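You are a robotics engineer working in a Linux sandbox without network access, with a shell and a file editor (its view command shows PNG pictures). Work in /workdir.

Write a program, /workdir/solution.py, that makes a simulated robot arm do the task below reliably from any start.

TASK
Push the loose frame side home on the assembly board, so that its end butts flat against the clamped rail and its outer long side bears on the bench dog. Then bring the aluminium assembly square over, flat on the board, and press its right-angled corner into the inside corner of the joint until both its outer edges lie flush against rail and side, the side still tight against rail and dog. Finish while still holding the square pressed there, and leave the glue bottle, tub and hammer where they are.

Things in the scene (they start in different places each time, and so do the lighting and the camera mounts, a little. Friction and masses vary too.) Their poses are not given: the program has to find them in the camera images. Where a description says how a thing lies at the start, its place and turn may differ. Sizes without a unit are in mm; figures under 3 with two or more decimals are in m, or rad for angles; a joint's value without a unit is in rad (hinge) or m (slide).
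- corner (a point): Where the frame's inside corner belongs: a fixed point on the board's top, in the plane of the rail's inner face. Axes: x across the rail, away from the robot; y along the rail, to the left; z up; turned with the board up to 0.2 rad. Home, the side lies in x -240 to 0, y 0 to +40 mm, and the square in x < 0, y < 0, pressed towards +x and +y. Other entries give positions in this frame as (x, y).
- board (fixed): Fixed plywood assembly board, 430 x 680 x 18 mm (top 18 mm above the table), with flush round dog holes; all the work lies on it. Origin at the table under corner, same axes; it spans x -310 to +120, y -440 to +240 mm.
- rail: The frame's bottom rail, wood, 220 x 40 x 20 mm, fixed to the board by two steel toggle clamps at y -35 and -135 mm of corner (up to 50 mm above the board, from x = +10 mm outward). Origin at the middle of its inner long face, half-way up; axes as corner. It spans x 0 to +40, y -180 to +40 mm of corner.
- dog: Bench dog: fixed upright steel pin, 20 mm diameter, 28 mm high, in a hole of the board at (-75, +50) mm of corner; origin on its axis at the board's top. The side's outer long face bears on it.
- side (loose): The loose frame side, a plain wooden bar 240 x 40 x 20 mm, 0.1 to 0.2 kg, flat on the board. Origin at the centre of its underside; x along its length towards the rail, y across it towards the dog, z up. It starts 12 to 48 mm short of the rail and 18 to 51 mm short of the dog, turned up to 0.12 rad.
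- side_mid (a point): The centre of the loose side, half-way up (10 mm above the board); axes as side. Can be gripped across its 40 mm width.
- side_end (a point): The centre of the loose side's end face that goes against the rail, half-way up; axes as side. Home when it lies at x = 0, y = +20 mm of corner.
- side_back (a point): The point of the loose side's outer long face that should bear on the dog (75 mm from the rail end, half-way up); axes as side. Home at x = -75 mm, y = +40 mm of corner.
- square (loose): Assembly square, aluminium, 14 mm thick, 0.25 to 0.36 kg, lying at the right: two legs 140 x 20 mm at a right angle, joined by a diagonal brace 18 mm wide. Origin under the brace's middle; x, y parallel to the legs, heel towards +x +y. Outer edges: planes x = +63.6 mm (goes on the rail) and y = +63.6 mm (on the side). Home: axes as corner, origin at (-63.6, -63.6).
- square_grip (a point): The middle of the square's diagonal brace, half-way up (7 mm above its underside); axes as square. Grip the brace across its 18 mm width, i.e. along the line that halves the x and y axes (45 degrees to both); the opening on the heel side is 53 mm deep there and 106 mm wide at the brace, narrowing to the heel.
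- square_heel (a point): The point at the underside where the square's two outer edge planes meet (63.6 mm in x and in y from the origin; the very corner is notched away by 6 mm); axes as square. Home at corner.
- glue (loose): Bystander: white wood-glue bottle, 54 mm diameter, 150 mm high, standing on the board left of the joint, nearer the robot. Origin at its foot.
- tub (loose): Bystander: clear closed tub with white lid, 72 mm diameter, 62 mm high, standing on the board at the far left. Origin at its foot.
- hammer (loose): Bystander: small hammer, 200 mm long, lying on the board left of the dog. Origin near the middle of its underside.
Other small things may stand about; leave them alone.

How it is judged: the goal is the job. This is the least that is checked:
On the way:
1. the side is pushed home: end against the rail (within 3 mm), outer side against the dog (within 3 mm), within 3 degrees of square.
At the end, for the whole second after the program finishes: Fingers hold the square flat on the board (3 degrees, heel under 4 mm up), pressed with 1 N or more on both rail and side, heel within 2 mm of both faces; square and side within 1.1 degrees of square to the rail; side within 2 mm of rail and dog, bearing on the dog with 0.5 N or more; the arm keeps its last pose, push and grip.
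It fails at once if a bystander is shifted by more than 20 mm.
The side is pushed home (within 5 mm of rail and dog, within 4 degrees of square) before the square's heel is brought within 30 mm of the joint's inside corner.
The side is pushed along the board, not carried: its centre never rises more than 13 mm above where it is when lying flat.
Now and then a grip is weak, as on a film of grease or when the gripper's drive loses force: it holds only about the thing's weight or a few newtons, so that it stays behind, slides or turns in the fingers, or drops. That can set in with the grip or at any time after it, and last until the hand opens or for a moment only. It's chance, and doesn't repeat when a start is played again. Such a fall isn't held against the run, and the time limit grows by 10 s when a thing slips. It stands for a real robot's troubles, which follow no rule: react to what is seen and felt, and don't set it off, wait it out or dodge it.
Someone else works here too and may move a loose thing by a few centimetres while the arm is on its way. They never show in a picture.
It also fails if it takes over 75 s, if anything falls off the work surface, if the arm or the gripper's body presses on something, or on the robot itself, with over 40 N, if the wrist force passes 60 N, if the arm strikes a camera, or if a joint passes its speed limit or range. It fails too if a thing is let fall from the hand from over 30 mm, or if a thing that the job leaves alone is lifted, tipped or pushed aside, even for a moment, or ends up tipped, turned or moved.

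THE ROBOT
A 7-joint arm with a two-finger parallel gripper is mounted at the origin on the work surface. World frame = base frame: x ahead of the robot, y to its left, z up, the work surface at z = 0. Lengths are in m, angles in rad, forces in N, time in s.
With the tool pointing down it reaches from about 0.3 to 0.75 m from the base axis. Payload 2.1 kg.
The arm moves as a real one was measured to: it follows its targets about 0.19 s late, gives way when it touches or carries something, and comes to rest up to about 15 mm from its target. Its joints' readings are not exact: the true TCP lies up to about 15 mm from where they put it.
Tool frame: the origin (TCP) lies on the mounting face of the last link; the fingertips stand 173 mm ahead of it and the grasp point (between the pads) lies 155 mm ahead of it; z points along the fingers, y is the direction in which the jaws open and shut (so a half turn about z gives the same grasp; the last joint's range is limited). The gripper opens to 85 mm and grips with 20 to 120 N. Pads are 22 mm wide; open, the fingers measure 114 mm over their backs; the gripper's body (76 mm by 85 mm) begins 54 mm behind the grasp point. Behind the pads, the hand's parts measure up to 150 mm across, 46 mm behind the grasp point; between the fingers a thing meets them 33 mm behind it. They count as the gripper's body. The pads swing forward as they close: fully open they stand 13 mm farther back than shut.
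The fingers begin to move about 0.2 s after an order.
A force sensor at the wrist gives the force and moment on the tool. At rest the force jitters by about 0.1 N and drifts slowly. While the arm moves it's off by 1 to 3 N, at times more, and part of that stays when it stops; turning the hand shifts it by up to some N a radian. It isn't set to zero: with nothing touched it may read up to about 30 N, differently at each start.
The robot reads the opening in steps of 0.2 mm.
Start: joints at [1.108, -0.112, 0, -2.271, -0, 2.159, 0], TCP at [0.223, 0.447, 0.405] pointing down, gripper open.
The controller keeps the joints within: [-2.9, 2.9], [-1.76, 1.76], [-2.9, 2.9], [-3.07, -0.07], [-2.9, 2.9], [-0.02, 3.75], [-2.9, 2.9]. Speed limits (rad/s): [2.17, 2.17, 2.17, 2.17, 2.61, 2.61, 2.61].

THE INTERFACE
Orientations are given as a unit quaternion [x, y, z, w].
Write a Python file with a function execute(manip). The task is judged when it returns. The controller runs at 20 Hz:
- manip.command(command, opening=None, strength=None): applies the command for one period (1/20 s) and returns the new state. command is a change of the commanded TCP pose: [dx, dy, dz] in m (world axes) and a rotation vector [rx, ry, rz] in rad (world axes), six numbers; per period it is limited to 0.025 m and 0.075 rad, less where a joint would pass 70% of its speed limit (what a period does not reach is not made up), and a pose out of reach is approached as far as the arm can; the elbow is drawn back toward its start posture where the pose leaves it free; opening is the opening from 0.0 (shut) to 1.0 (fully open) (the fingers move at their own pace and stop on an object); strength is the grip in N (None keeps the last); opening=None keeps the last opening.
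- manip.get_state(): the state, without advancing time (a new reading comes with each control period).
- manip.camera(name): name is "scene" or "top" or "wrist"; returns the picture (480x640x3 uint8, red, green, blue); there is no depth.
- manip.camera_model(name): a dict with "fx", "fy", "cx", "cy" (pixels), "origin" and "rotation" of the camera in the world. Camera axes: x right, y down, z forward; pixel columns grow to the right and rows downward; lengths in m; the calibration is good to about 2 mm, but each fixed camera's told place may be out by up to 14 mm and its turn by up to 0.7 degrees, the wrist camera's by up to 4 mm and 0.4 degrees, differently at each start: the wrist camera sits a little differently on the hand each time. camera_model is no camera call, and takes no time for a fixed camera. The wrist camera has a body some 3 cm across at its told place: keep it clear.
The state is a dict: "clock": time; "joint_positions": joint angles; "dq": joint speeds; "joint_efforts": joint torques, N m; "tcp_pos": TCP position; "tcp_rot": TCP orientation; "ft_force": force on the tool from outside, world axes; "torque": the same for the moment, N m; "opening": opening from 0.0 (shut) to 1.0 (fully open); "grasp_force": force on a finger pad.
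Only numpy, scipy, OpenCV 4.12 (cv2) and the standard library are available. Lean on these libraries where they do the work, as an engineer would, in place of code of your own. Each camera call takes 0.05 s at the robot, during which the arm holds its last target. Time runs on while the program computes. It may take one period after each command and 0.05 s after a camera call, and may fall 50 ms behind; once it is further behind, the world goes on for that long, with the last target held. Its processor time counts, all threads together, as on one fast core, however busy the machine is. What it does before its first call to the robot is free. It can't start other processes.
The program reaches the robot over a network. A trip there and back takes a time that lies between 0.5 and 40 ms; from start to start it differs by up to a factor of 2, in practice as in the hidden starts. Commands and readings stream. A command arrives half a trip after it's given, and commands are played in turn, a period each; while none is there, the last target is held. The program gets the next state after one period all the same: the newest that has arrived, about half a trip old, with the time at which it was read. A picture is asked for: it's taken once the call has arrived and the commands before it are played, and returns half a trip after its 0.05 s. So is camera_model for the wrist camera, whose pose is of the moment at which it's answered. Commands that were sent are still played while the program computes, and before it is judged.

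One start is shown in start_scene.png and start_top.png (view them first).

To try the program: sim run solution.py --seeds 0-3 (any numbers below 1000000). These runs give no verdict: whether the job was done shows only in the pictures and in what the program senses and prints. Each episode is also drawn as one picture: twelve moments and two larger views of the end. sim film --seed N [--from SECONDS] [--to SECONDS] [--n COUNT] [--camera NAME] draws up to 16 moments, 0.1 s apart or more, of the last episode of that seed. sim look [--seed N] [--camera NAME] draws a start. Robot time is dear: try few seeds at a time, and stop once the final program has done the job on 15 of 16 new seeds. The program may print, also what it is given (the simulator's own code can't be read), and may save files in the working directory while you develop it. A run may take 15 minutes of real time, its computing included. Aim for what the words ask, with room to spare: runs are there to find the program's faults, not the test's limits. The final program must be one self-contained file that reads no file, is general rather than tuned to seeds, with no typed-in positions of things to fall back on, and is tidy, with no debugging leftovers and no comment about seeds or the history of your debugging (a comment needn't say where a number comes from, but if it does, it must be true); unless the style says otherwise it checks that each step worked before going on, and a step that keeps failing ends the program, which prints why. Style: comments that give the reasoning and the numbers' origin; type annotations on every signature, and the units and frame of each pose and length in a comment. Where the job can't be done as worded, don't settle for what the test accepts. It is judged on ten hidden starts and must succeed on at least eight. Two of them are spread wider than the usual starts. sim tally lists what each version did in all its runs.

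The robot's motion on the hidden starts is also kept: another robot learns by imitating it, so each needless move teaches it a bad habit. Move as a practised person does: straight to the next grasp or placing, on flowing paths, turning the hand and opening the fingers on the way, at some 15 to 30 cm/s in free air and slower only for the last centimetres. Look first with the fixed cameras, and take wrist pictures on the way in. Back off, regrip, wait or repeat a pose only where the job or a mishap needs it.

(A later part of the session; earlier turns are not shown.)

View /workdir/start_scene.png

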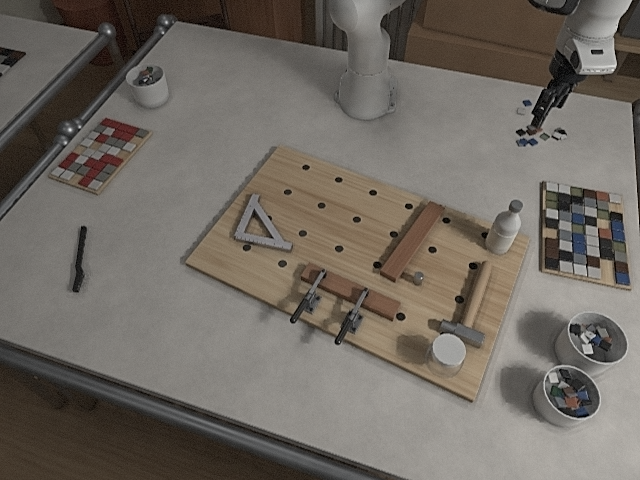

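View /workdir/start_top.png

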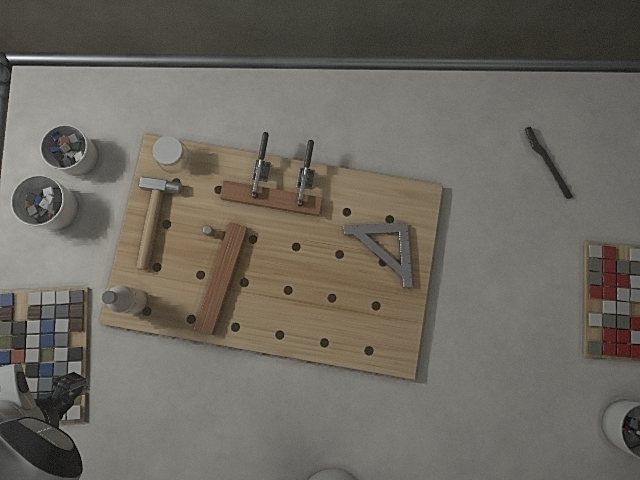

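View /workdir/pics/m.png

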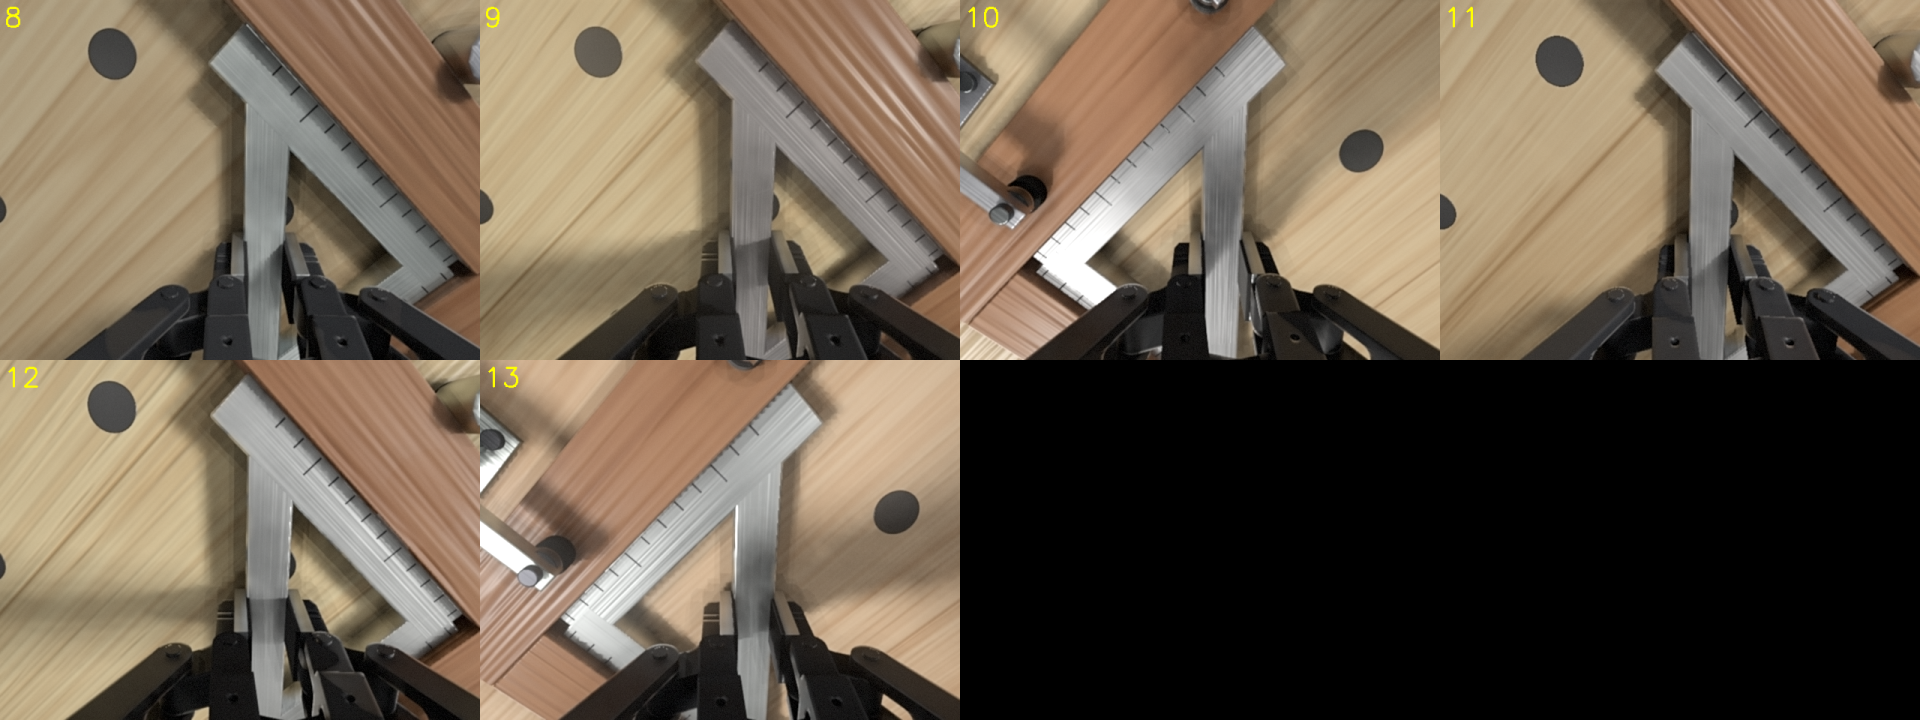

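```bash
cd /workdir; python3 dev/show.py s11 11.3 30 2 | cut -c1-120| grep -v pic; echo; python3 dev/show.py s8 11.3 13.2 1 | cut -c1-120| grep -v pic; python3 - <<'E'
import pickle,numpy as np
np.set_printoptions(precision=2,suppress=True,linewidth=200)
for s in (8,9,10,11,12,13):
    L,P,tail,end=pickle.load(open(f"data/rs{s}.pkl","rb"))
    dq=np.array([l["raw"]["dq"] for l in L]); i=np.abs(dq).max(1).argmax()
    print(s,L[i]["t"],dq[i]); print("  g",[int(l["gf"]) for l in L[-110::3]],[int(t["grasp_force"]) for t in tail[::3]]);print("  w",[round(l["w"]*1e3,1) for l in L[-110::6]])
E
```

```text
11.37 [ -85.8 -312.7    3.2   89.3] e [0.5 0.  0.2] [-0.1 -0.1 -0.5] F [ 0. -0. -0.] -0.01 w42.6 g0 q7 -1.65 z [ 5.1 -2.
11.47 [ -85.4 -312.5    3.4   89.2] e [ 0.1 -0.2  0.1] [-0.2 -0.  -0.4] F [ 0.  -0.1  0.3] 0.00 w28.4 g0 q7 -1.65 z [ 5.
11.57 [ -84.9 -312.4    3.9   89.1] e [-0.1 -0.4  0.3] [-0.2 -0.  -0.3] F [-0.3 -0.   0.7] 0.00 w15.5 g81 q7 -1.65 z [ 5
11.67 [ -84.7 -312.4    3.8   89. ] e [-0.7 -0.4  0.1] [-0.2  0.1 -0.2] F [ 0.9  0.1 -1.6] -0.05 w15.5 g81 q7 -1.64 z [ 
11.94 [ -84.7 -313.2    3.3   88.9] e [-0.6 -0.4  0. ] [-0.3  0.  -0.1] F [-0.1 -0.1  0.1] -0.05 w17.4 g21 q7 -1.64 z [ 
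12.04 [ -84.7 -313.2    3.3   88.8] e [-0.6 -0.4  0. ] [-0.3  0.  -0.1] F [ 0.3 -0.  -0. ] -0.05 w17.4 g21 q7 -1.64 z [ 
12.14 [ -84.7 -313.2    3.3   88.3] e [-0.6 -0.4  0. ] [-0.3  0.  -0. ] F [-0.   0.1 -1. ] -0.05 w17.4 g21 q7 -1.63 z [ 
12.24 [ -84.6 -313.2    3.3   87.1] e [-0.7 -0.3  0. ] [-0.3  0.   0.2] F [ 0.2  0.4 -0.9] -0.07 w17.4 g21 q7 -1.61 z [ 
12.34 [ -84.4 -313.2    3.3   85.2] e [-0.9 -0.   0. ] [-0.3  0.1  0.3] F [ 0.7  0.7 -1.1] -0.09 w17.4 g21 q7 -1.58 z [ 
12.44 [ -84.2 -313.2    3.3   82.6] e [-1.3  0.4  0. ] [-0.2  0.1  0.2] F [ 0.1  0.1 -1.8] -0.10 w17.4 g21 q7 -1.53 z [ 
12.54 [ -84.1 -313.2    3.2   79.2] e [-1.7  0.8  0. ] [-0.2  0.1 -0.1] F [ 0.5  1.2 -3. ] -0.08 w17.4 g21 q7 -1.47 z [ 
12.64 [ -84.1 -313.2    3.1   75. ] e [-2.   1.5  0. ] [-0.1  0.1 -0.3] F [ 0.5  1.1 -2.3] -0.09 w17.4 g21 q7 -1.40 z [ 
12.74 [ -84.3 -312.5    2.7   70. ] e [-2.1  1.9  0. ] [ 0.1  0.1 -0.6] F [ 0.3  0.6 -1.5] -0.09 w17.4 g21 q7 -1.31 z [ 
12.84 [ -84.4 -311.2    2.4   64.3] e [-2.4  1.7  0. ] [ 0.2  0.1 -0.7] F [ 0.5 -0.  -1.7] -0.09 w17.4 g21 q7 -1.22 z [ 
12.94 [ -84.6 -309.8    2.    58. ] e [-2.6  1.2  0. ] [ 0.2  0.1 -0.8] F [ 0.8  1.3 -2.4] -0.10 w17.4 g21 q7 -1.11 z [ 
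13.04 [ -84.7 -308.     1.8   51.2] e [-2.8  1.   0. ] [ 0.2  0.  -0.8] F [-0.3  2.  -3. ] -0.06 w17.4 g21 q7 -1.00 z [ 
13.14 [ -85.  -304.7    1.8   44.1] e [-3.  1.  0.] [ 0.2  0.1 -0.8] F [ 0.8  2.1 -3.6] -0.07 w17.4 g21 q7 -0.88 z [ 5.1
13.32 [ -84.3 -294.2    1.5   31.8] e [-3.   0.9  0. ] [ 0.3  0.1 -0.8] F [-0.4  0.3 -3.3] -0.02 w17.4 g20 q7 -0.66 z [ 
13.43 [ -84.5 -287.7    1.5   27. ] e [-3.  0.  0.] [ 0.3  0.1 -1.8] F [-0.8  0.7 -2.8] -0.07 w17.4 g21 q7 -0.57 z [ 5.1
13.53 [ -85.  -280.7    1.6   20.3] e [-2.8  0.5  0. ] [ 0.2  0.1 -1.2] F [ 0.7  2.8 -4.5] -0.05 w17.4 g21 q7 -0.45 z [ 
13.62 [ -85.6 -270.7    1.6   13. ] e [-2.5  1.4  0. ] [0.2 0.1 0.1] F [ 1.2  1.5 -3.3] -0.02 w17.4 g20 q7 -0.31 z [ 5.1
13.72 [ -86.2 -257.2    1.7    6.2] e [-2.   1.2  0. ] [0.2 0.1 0.2] F [ 0.9  1.1 -4.7] -0.03 w17.4 g20 q7 -0.17 z [ 5.1
13.82 [ -87.1 -241.6    1.7   -0.7] e [-1.5  0.2  0. ] [ 0.2  0.2 -0.5] F [ 1.2  0.  -3.8] -0.02 w17.4 g21 q7 -0.03 z [ 
13.93 [ -88.5 -225.4    1.8   -7.8] e [-0.6 -0.7  0. ] [ 0.1  0.2 -0.9] F [ 0.2  0.2 -3.7] -0.01 w17.4 g21 q7 0.12 z [ 5
14.03 [ -90.2 -209.5    1.9  -14.7] e [ 0.9 -0.8  0. ] [ 0.1  0.2 -0.9] F [ 0.6 -0.6 -4.6] 0.01 w17.4 g21 q7 0.27 z [ 5.
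14.12 [ -90.9 -193.8    2.   -21.1] e [ 2.2 -0.4  0. ] [ 0.   0.3 -0.8] F [ 1.1  0.5 -3.6] 0.01 w17.4 g21 q7 0.40 z [ 5.
14.22 [ -90.1 -178.4    2.1  -26.8] e [2.1 0.1 0. ] [-0.   0.5 -0.7] F [ 0.2  0.3 -2.7] 0.02 w17.4 g21 q7 0.53 z [ 5.1 -
14.32 [ -88.6 -163.3    2.2  -31.9] e [0.9 0.6 0. ] [-0.   0.7 -0.5] F [ 0.1  1.3 -2.9] 0.01 w17.4 g21 q7 0.64 z [ 5.1 -
14.43 [ -88.  -148.7    2.3  -36.3] e [-0.2  0.8  0. ] [-0.1  0.8 -0.4] F [ 1.   0.  -4.2] 0.02 w17.4 g20 q7 0.74 z [ 5.
14.53 [ -88.1 -135.5    2.3  -39.9] e [-0.2  1.   0. ] [-0.1  0.7 -0.2] F [-0.1  1.8 -4.6] 0.04 w17.4 g20 q7 0.83 z [ 5.
14.62 [ -88.  -123.9    2.3  -42.8] e [0.1 1.6 0. ] [-0.   0.6  0. ] F [-0.4  0.1 -4.4] 0.03 w17.4 g20 q7 0.90 z [ 5.1 -
14.72 [ -87.6 -113.4    2.4  -44.8] e [-0.   2.4  0. ] [-0.   0.5  0.2] F [ 1.1 -0.4 -4. ] 0.06 w17.4 g20 q7 0.95 z [ 5.
14.91 [-89.5 -99.    3.6 -46.4] e [-0.5  1.2  0. ] [-0.2  0.3  0.6] F [ 0.1 -0.1 -4.3] 0.02 w17.4 g21 q7 1.00 z [ 5.3 -2
15.01 [-89.1 -94.3   3.6 -46.6] e [-0.7  0.1  0. ] [-0.4  0.2  0.9] F [ 0.3  1.2 -4.9] 0.02 w17.4 g21 q7 1.01 z [ 5.1 -2
15.11 [-88.6 -90.3   3.7 -46.6] e [-0.4 -0.1  0. ] [-0.5  0.1  1.2] F [ 0.   0.7 -4.1] 0.02 w17.4 g20 q7 1.02 z [ 5.4 -1
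15.21 [-87.  -85.5   3.7 -46.4] e [ 0.6 -0.6  0. ] [-0.5 -0.   1.4] F [ 1.2  0.1 -2.9] 0.02 w17.4 g19 q7 1.03 z [ 5.6 -1
15.31 [-84.3 -80.3   3.7 -46.1] e [ 1.8 -1.4  0. ] [-0.4 -0.1  1.3] F [ 0.  -0.4 -3.4] 0.01 w17.4 g19 q7 1.03 z [ 6.2 -1
15.41 [-80.5 -75.4   3.6 -45.8] e [ 2.7 -2.3  0. ] [-0.3 -0.1  1.1] F [ 0.1 -0.2 -3.4] -0.01 w17.4 g19 q7 1.04 z [ 6.4 -
15.51 [-76.  -71.3   3.6 -45.6] e [ 3.  -2.6  0. ] [-0.2 -0.1  0.9] F [ 0.2  0.1 -3.1] -0.00 w17.4 g19 q7 1.05 z [ 6.5 -
15.61 [-71.6 -68.3   3.6 -45.5] e [0. 0. 0.] [-0.1 -0.1  0.7] F [-0.4 -1.1 -4.8] -0.01 w17.4 g19 q7 1.05 z [ 6.5 -1.3  3
15.71 [-67.9 -66.1   3.6 -45.4] e [0. 0. 0.] [-0.1 -0.1  0.6] F [-0.1 -0.3 -4.7] -0.00 w17.4 g20 q7 1.06 z [ 6.5 -1.3  3
15.81 [-64.7 -63.9   3.6 -45.4] e [0. 0. 0.] [-0.1 -0.1  0.5] F [-0.4  0.2 -4.6] -0.01 w17.4 g20 q7 1.07 z [ 6.5 -1.3  3
15.91 [-62.7 -62.6   3.6 -45.2] e [0. 0. 0.] [-0.  -0.1  0.4] F [ 1.9  2.2 -4.4] -0.10 w17.4 g21 q7 1.07 z [ 6.5 -1.3  3
16.01 [-62.6 -62.6   3.7 -45.1] e [0. 0. 0.] [ 0.2 -0.5  0.3] F [ 3.4  3.3 -6.2] -0.07 w17.4 g22 q7 1.07 z [ 6.5 -1.3  3
16.11 [-62.6 -62.6   3.7 -45.2] e [0. 0. 0.] [ 0.4 -0.8  0.2] F [ 4.9  4.4 -6.9] -0.09 w17.4 g23 q7 1.08 z [ 6.5 -1.3  3
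16.21 [-62.5 -62.6   3.8 -45.2] e [0. 0. 0.] [ 0.6 -1.  -0. ] F [ 5.3  5.6 -7.1] -0.08 w17.4 g23 q7 1.08 z [ 6.5 -1.3  3
16.31 [-62.5 -62.5   3.8 -45.1] e [0. 0. 0.] [ 0.7 -1.1 -0. ] F [ 6.2  6.5 -7.9] -0.10 w17.4 g24 q7 1.09 z [ 6.5 -1.3  3
16.41 [-62.5 -62.5   3.8 -45.1] e [0. 0. 0.] [ 0.7 -1.1 -0. ] F [ 7.1  7.1 -9. ] -0.10 w17.4 g24 q7 1.09 z [ 6.5 -1.3  3
16.51 [-62.4 -62.5   3.8 -45.1] e [0. 0. 0.] [ 0.8 -1.1 -0. ] F [  8.4   8.1 -10.2] -0.07 w17.6 g21 q7 1.10 z [ 6.5 -1.3
16.61 [-62.4 -62.5   3.7 -45.1] e [0. 0. 0.] [ 0.8 -1.1 -0. ] F [  8.9   8.4 -10.8] -0.08 w17.6 g21 q7 1.10 z [ 6.5 -1.3

11.32 [-111.8 -299.3    3.4   -0.7] e [-1.5  0.8  0.3] [-0.2 -0.1 -0.1] F [ 0.3  0.3 -0.5] -0.00 w44.1 g0 q7 -0.48 z [-0
11.37 [-111.7 -299.2    3.2   -0.7] e [-1.6  0.7  0.3] [-0.2 -0.1 -0.1] F [ 0.4  0.2 -0.3] 0.00 w44.1 g0 q7 -0.48 z [-0.
11.42 [-111.7 -299.     3.1   -0.7] e [-1.7  0.6  0.2] [-0.2 -0.1 -0.1] F [ 0.5  0.1 -0.3] -0.00 w43.5 g0 q7 -0.48 z [-0
11.47 [-111.7 -299.     3.    -0.7] e [-1.7  0.4  0.3] [-0.3 -0.  -0.1] F [ 0.5 -0.  -0.4] -0.02 w36.9 g0 q7 -0.48 z [-0
11.52 [-111.7 -298.9    2.8   -0.7] e [-1.7  0.4  0.4] [-0.3  0.  -0.1] F [ 0.3  0.1 -0.2] 0.00 w29.6 g0 q7 -0.48 z [-0.
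11.57 [-111.8 -298.8    2.7   -0.8] e [-1.7  0.3  0.7] [-0.3  0.  -0.1] F [ 0.4  0.1 -0.7] -0.00 w22.2 g0 q7 -0.48 z [-0
11.62 [-111.6 -298.7    2.9   -0.8] e [-1.6  0.2  1. ] [-0.3  0.1 -0. ] F [-0.6 -0.6  1.9] 0.05 w15.5 g78 q7 -0.48 z [-0
11.67 [-111.5 -298.8    3.    -0.8] e [-1.8  0.1  0.8] [-0.3  0.1 -0. ] F [-0.3  0.2  1.8] -0.00 w15.5 g81 q7 -0.48 z [-
11.72 [-111.6 -298.8    2.9   -0.8] e [-2.   0.2  0.8] [-0.3  0.2 -0. ] F [ 1.6  0.  -3.4] -0.03 w15.5 g82 q7 -0.48 z [-
11.95 [-112.  -299.3    2.6   -0.9] e [-1.9  0.2  0. ] [-0.4  0.2  0. ] F [ 0.5  0.6 -1.3] -0.01 w17.6 g9 q7 -0.48 z [-0
12.00 [-112.  -299.3    2.5   -0.9] e [0. 0. 0.] [-0.4  0.2 -0. ] F [ 0.6  0.4 -1.4] -0.02 w17.8 g9 q7 -0.48 z [-0.4 -1.
12.05 [-112.  -299.3    2.5   -0.9] e [ 0. -0.  0.] [-0.4  0.2  0. ] F [ 0.6  0.6 -1.1] -0.01 w17.8 g9 q7 -0.48 z [-0.4 
12.10 [-112.  -299.3    2.5   -0.9] e [ 0. -0.  0.] [-0.5  0.2  0. ] F [ 1.   0.8 -1.5] -0.01 w17.8 g9 q7 -0.48 z [-0.4 
12.15 [-112.  -299.3    2.5   -0.9] e [-0. -0.  0.] [-0.5  0.2  0. ] F [ 0.9  0.8 -1.4] -0.02 w17.8 g9 q7 -0.48 z [-0.4 
12.20 [-112.  -299.3    2.5   -0.9] e [-0. -0.  0.] [-0.5  0.2 -0. ] F [ 0.7  0.6 -0.5] -0.00 w18.2 g1 q7 -0.48 z [-0.4 
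12.25 [-112.  -299.1    2.5   -0.8] e [-0. -0.  0.] [-0.4  0.2 -0.1] F [ 0.6  0.8 -0.6] -0.00 w24.8 g0 q7 -0.48 z [-0.4 
12.30 [-111.9 -298.8    2.4   -0.7] e [-0.1 -0.2  0.1] [-0.4  0.2 -0.1] F [ 0.9  0.1 -0.7] 0.01 w32.1 g0 q7 -0.48 z [-0.
12.44 [-111.7 -298.     2.2   -0.5] e [-0.4 -1.1  0.2] [-0.4  0.2 -0.4] F [-0.6  0.3  0.2] -0.02 w43.9 g0 q7 -0.48 z [ 0
12.49 [-111.6 -297.9    2.2   -0.5] e [-0.4 -1.3  0.2] [-0.4  0.2 -0.4] F [-0.7  0.3  0.3] -0.01 w44.1 g0 q7 -0.47 z [ 0
12.54 [-111.6 -297.9    2.2   -0.5] e [-0.4 -1.3  0.2] [-0.4  0.2 -0.4] F [-0.3  0.1  0.3] -0.01 w44.1 g0 q7 -0.47 z [ 0
12.59 [-111.7 -298.1    2.2   -0.5] e [-0.4 -1.3  0.3] [-0.4  0.2 -0.4] F [-0.7  0.3  0.2] -0.01 w44.1 g0 q7 -0.47 z [ 0
12.64 [-111.8 -298.3    2.2   -0.6] e [-0.4 -1.2  0.5] [-0.3  0.2 -0.4] F [-0.5  0.2  0.3] -0.02 w43.5 g0 q7 -0.47 z [ 0
12.69 [-112.  -298.6    2.2   -0.7] e [-0.4 -1.   0.7] [-0.3  0.1 -0.3] F [-0.4  0.1  0.3] -0.01 w36.9 g0 q7 -0.47 z [ 0
12.74 [-112.1 -298.8    2.2   -0.7] e [-0.4 -0.7  1. ] [-0.3  0.1 -0.3] F [-0.7  0.1  0.5] -0.01 w29.6 g0 q7 -0.47 z [ 0
12.79 [-112.2 -299.1    2.1   -0.8] e [-0.4 -0.4  1.3] [-0.2  0.1 -0.3] F [-0.6  0.4  0. ] -0.02 w22.2 g0 q7 -0.46 z [ 0
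12.84 [-112.1 -299.3    2.5   -0.8] e [-0.5 -0.1  1.6] [-0.2  0.1 -0.2] F [-1.   0.4  2.1] -0.01 w15.5 g79 q7 -0.46 z [ 
12.89 [-112.  -299.4    2.7   -0.8] e [-0.8  0.2  1.4] [-0.2  0.1 -0.2] F [-0.9  0.5  3.1] -0.01 w15.5 g81 q7 -0.46 z [ 
12.94 [-112.3 -299.3    2.5   -0.9] e [-1.   0.3  1.3] [-0.1  0.1 -0.2] F [-0.  -0.4 -2.3] -0.02 w15.5 g82 q7 -0.46 z [ 
13.18 [-112.3 -299.4    2.4   -0.9] e [-0.9  0.2  0. ] [-0.1  0.1 -0.2] F [-0.4 -0.2 -1.7] -0.05 w15.5 g82 q7 -0.45 z [ 
8 14.4333 [ 0.36 -0.04 -0.   -0.07 -0.01  0.02  0.98]
  g [0, 0, 0, 0, 81, 8, 8, 0, 0, 0, 78, 81, 81, 81, 81, 81, 81, 81, 81, 81, 81, 81, 81, 81, 81, 81, 81, 81, 81, 81, 81, 82, 82, 82, 82, 82, 82] [82, 82, 82, 82, 82, 82, 82]
  w [44.1, 44.1, 15.5, 17.8, 44.1, 15.5, 15.5, 15.5, 15.5, 15.5, 15.5, 15.5, 15.5, 15.5, 15.5, 15.5, 15.5, 15.5, 15.5]
9 13.0 [ 0.31 -0.08  0.   -0.14 -0.01  0.04  0.75]
  g [0, 0, 0, 0, 0, 0, 0, 81, 81, 80, 70, 70, 70, 70, 70, 70, 70, 70, 70, 70, 70, 70, 70, 69, 69, 69, 70, 69, 70, 70, 70, 70, 70, 70, 70, 70, 70] [70, 70, 70, 70, 70, 70, 70]
  w [44.1, 44.1, 44.1, 20.9, 15.3, 15.7, 15.7, 15.7, 15.7, 15.7, 15.7, 15.7, 15.7, 15.7, 15.7, 15.7, 15.7, 15.7, 15.7]
10 14.475 [-0.04 -0.25  0.24 -0.46 -0.2   0.16 -0.96]
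  g [81, 81, 81, 81, 81, 81, 81, 81, 81, 81, 81, 81, 81, 81, 81, 81, 81, 81, 81, 81, 81, 81, 81, 81, 81, 81, 81, 81, 81, 82, 82, 81, 81, 81, 81, 81, 81] [81, 81, 81, 81, 81, 81, 81]
  w [15.5, 15.5, 15.5, 15.5, 15.5, 15.5, 15.5, 15.5, 15.5, 15.5, 15.5, 15.5, 15.5, 15.5, 15.5, 15.5, 15.5, 15.5, 15.5]
11 8.8667 [-0.41 -0.08 -0.1  -0.11  0.   -0.   -1.74]
  g [0, 0, 0, 0, 0, 81, 20, 20, 20, 20, 20, 20, 20, 20, 20, 20, 20, 20, 20, 20, 20, 20, 20, 19, 19, 20, 19, 19, 19, 19, 19, 19, 21, 22, 23, 22, 20] [19, 19, 19, 19, 19, 19, 19]
  w [44.1, 44.1, 28.4, 17.4, 17.4, 17.4, 17.4, 17.4, 17.4, 17.4, 17.4, 17.4, 17.4, 17.4, 17.4, 17.4, 17.4, 17.4, 17.6]
12 13.4333 [ 0.41 -0.17 -0.16 -0.31  0.13  0.1   1.43]
  g [0, 0, 0, 0, 0, 0, 0, 81, 81, 81, 81, 81, 81, 81, 81, 81, 82, 81, 82, 81, 81, 81, 81, 81, 81, 81, 81, 81, 81, 81, 82, 82, 82, 82, 82, 82, 82] [82, 82, 82, 82, 82, 82, 82]
  w [44.1, 44.1, 44.1, 35.6, 15.5, 15.5, 15.5, 15.5, 15.5, 15.5, 15.5, 15.5, 15.5, 15.5, 15.5, 15.5, 15.5, 15.5, 15.5]
13 13.075 [-0.06  0.    0.21 -0.02 -0.14  0.   -1.12]
  g [81, 81, 81, 81, 81, 80, 80, 80, 80, 80, 80, 80, 32, 27, 27, 27, 81, 81, 81, 81, 81, 81, 81, 81, 81, 81, 82, 81, 82, 82, 82, 82, 82, 81, 81, 81, 81] [81, 81, 81, 81, 81, 81, 81]
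  w [15.3, 15.3, 15.3, 15.3, 15.3, 15.3, 17.0, 17.2, 15.5, 15.5, 15.5, 15.5, 15.5, 15.5, 15.5, 15.5, 15.5, 15.5, 15.5]
```

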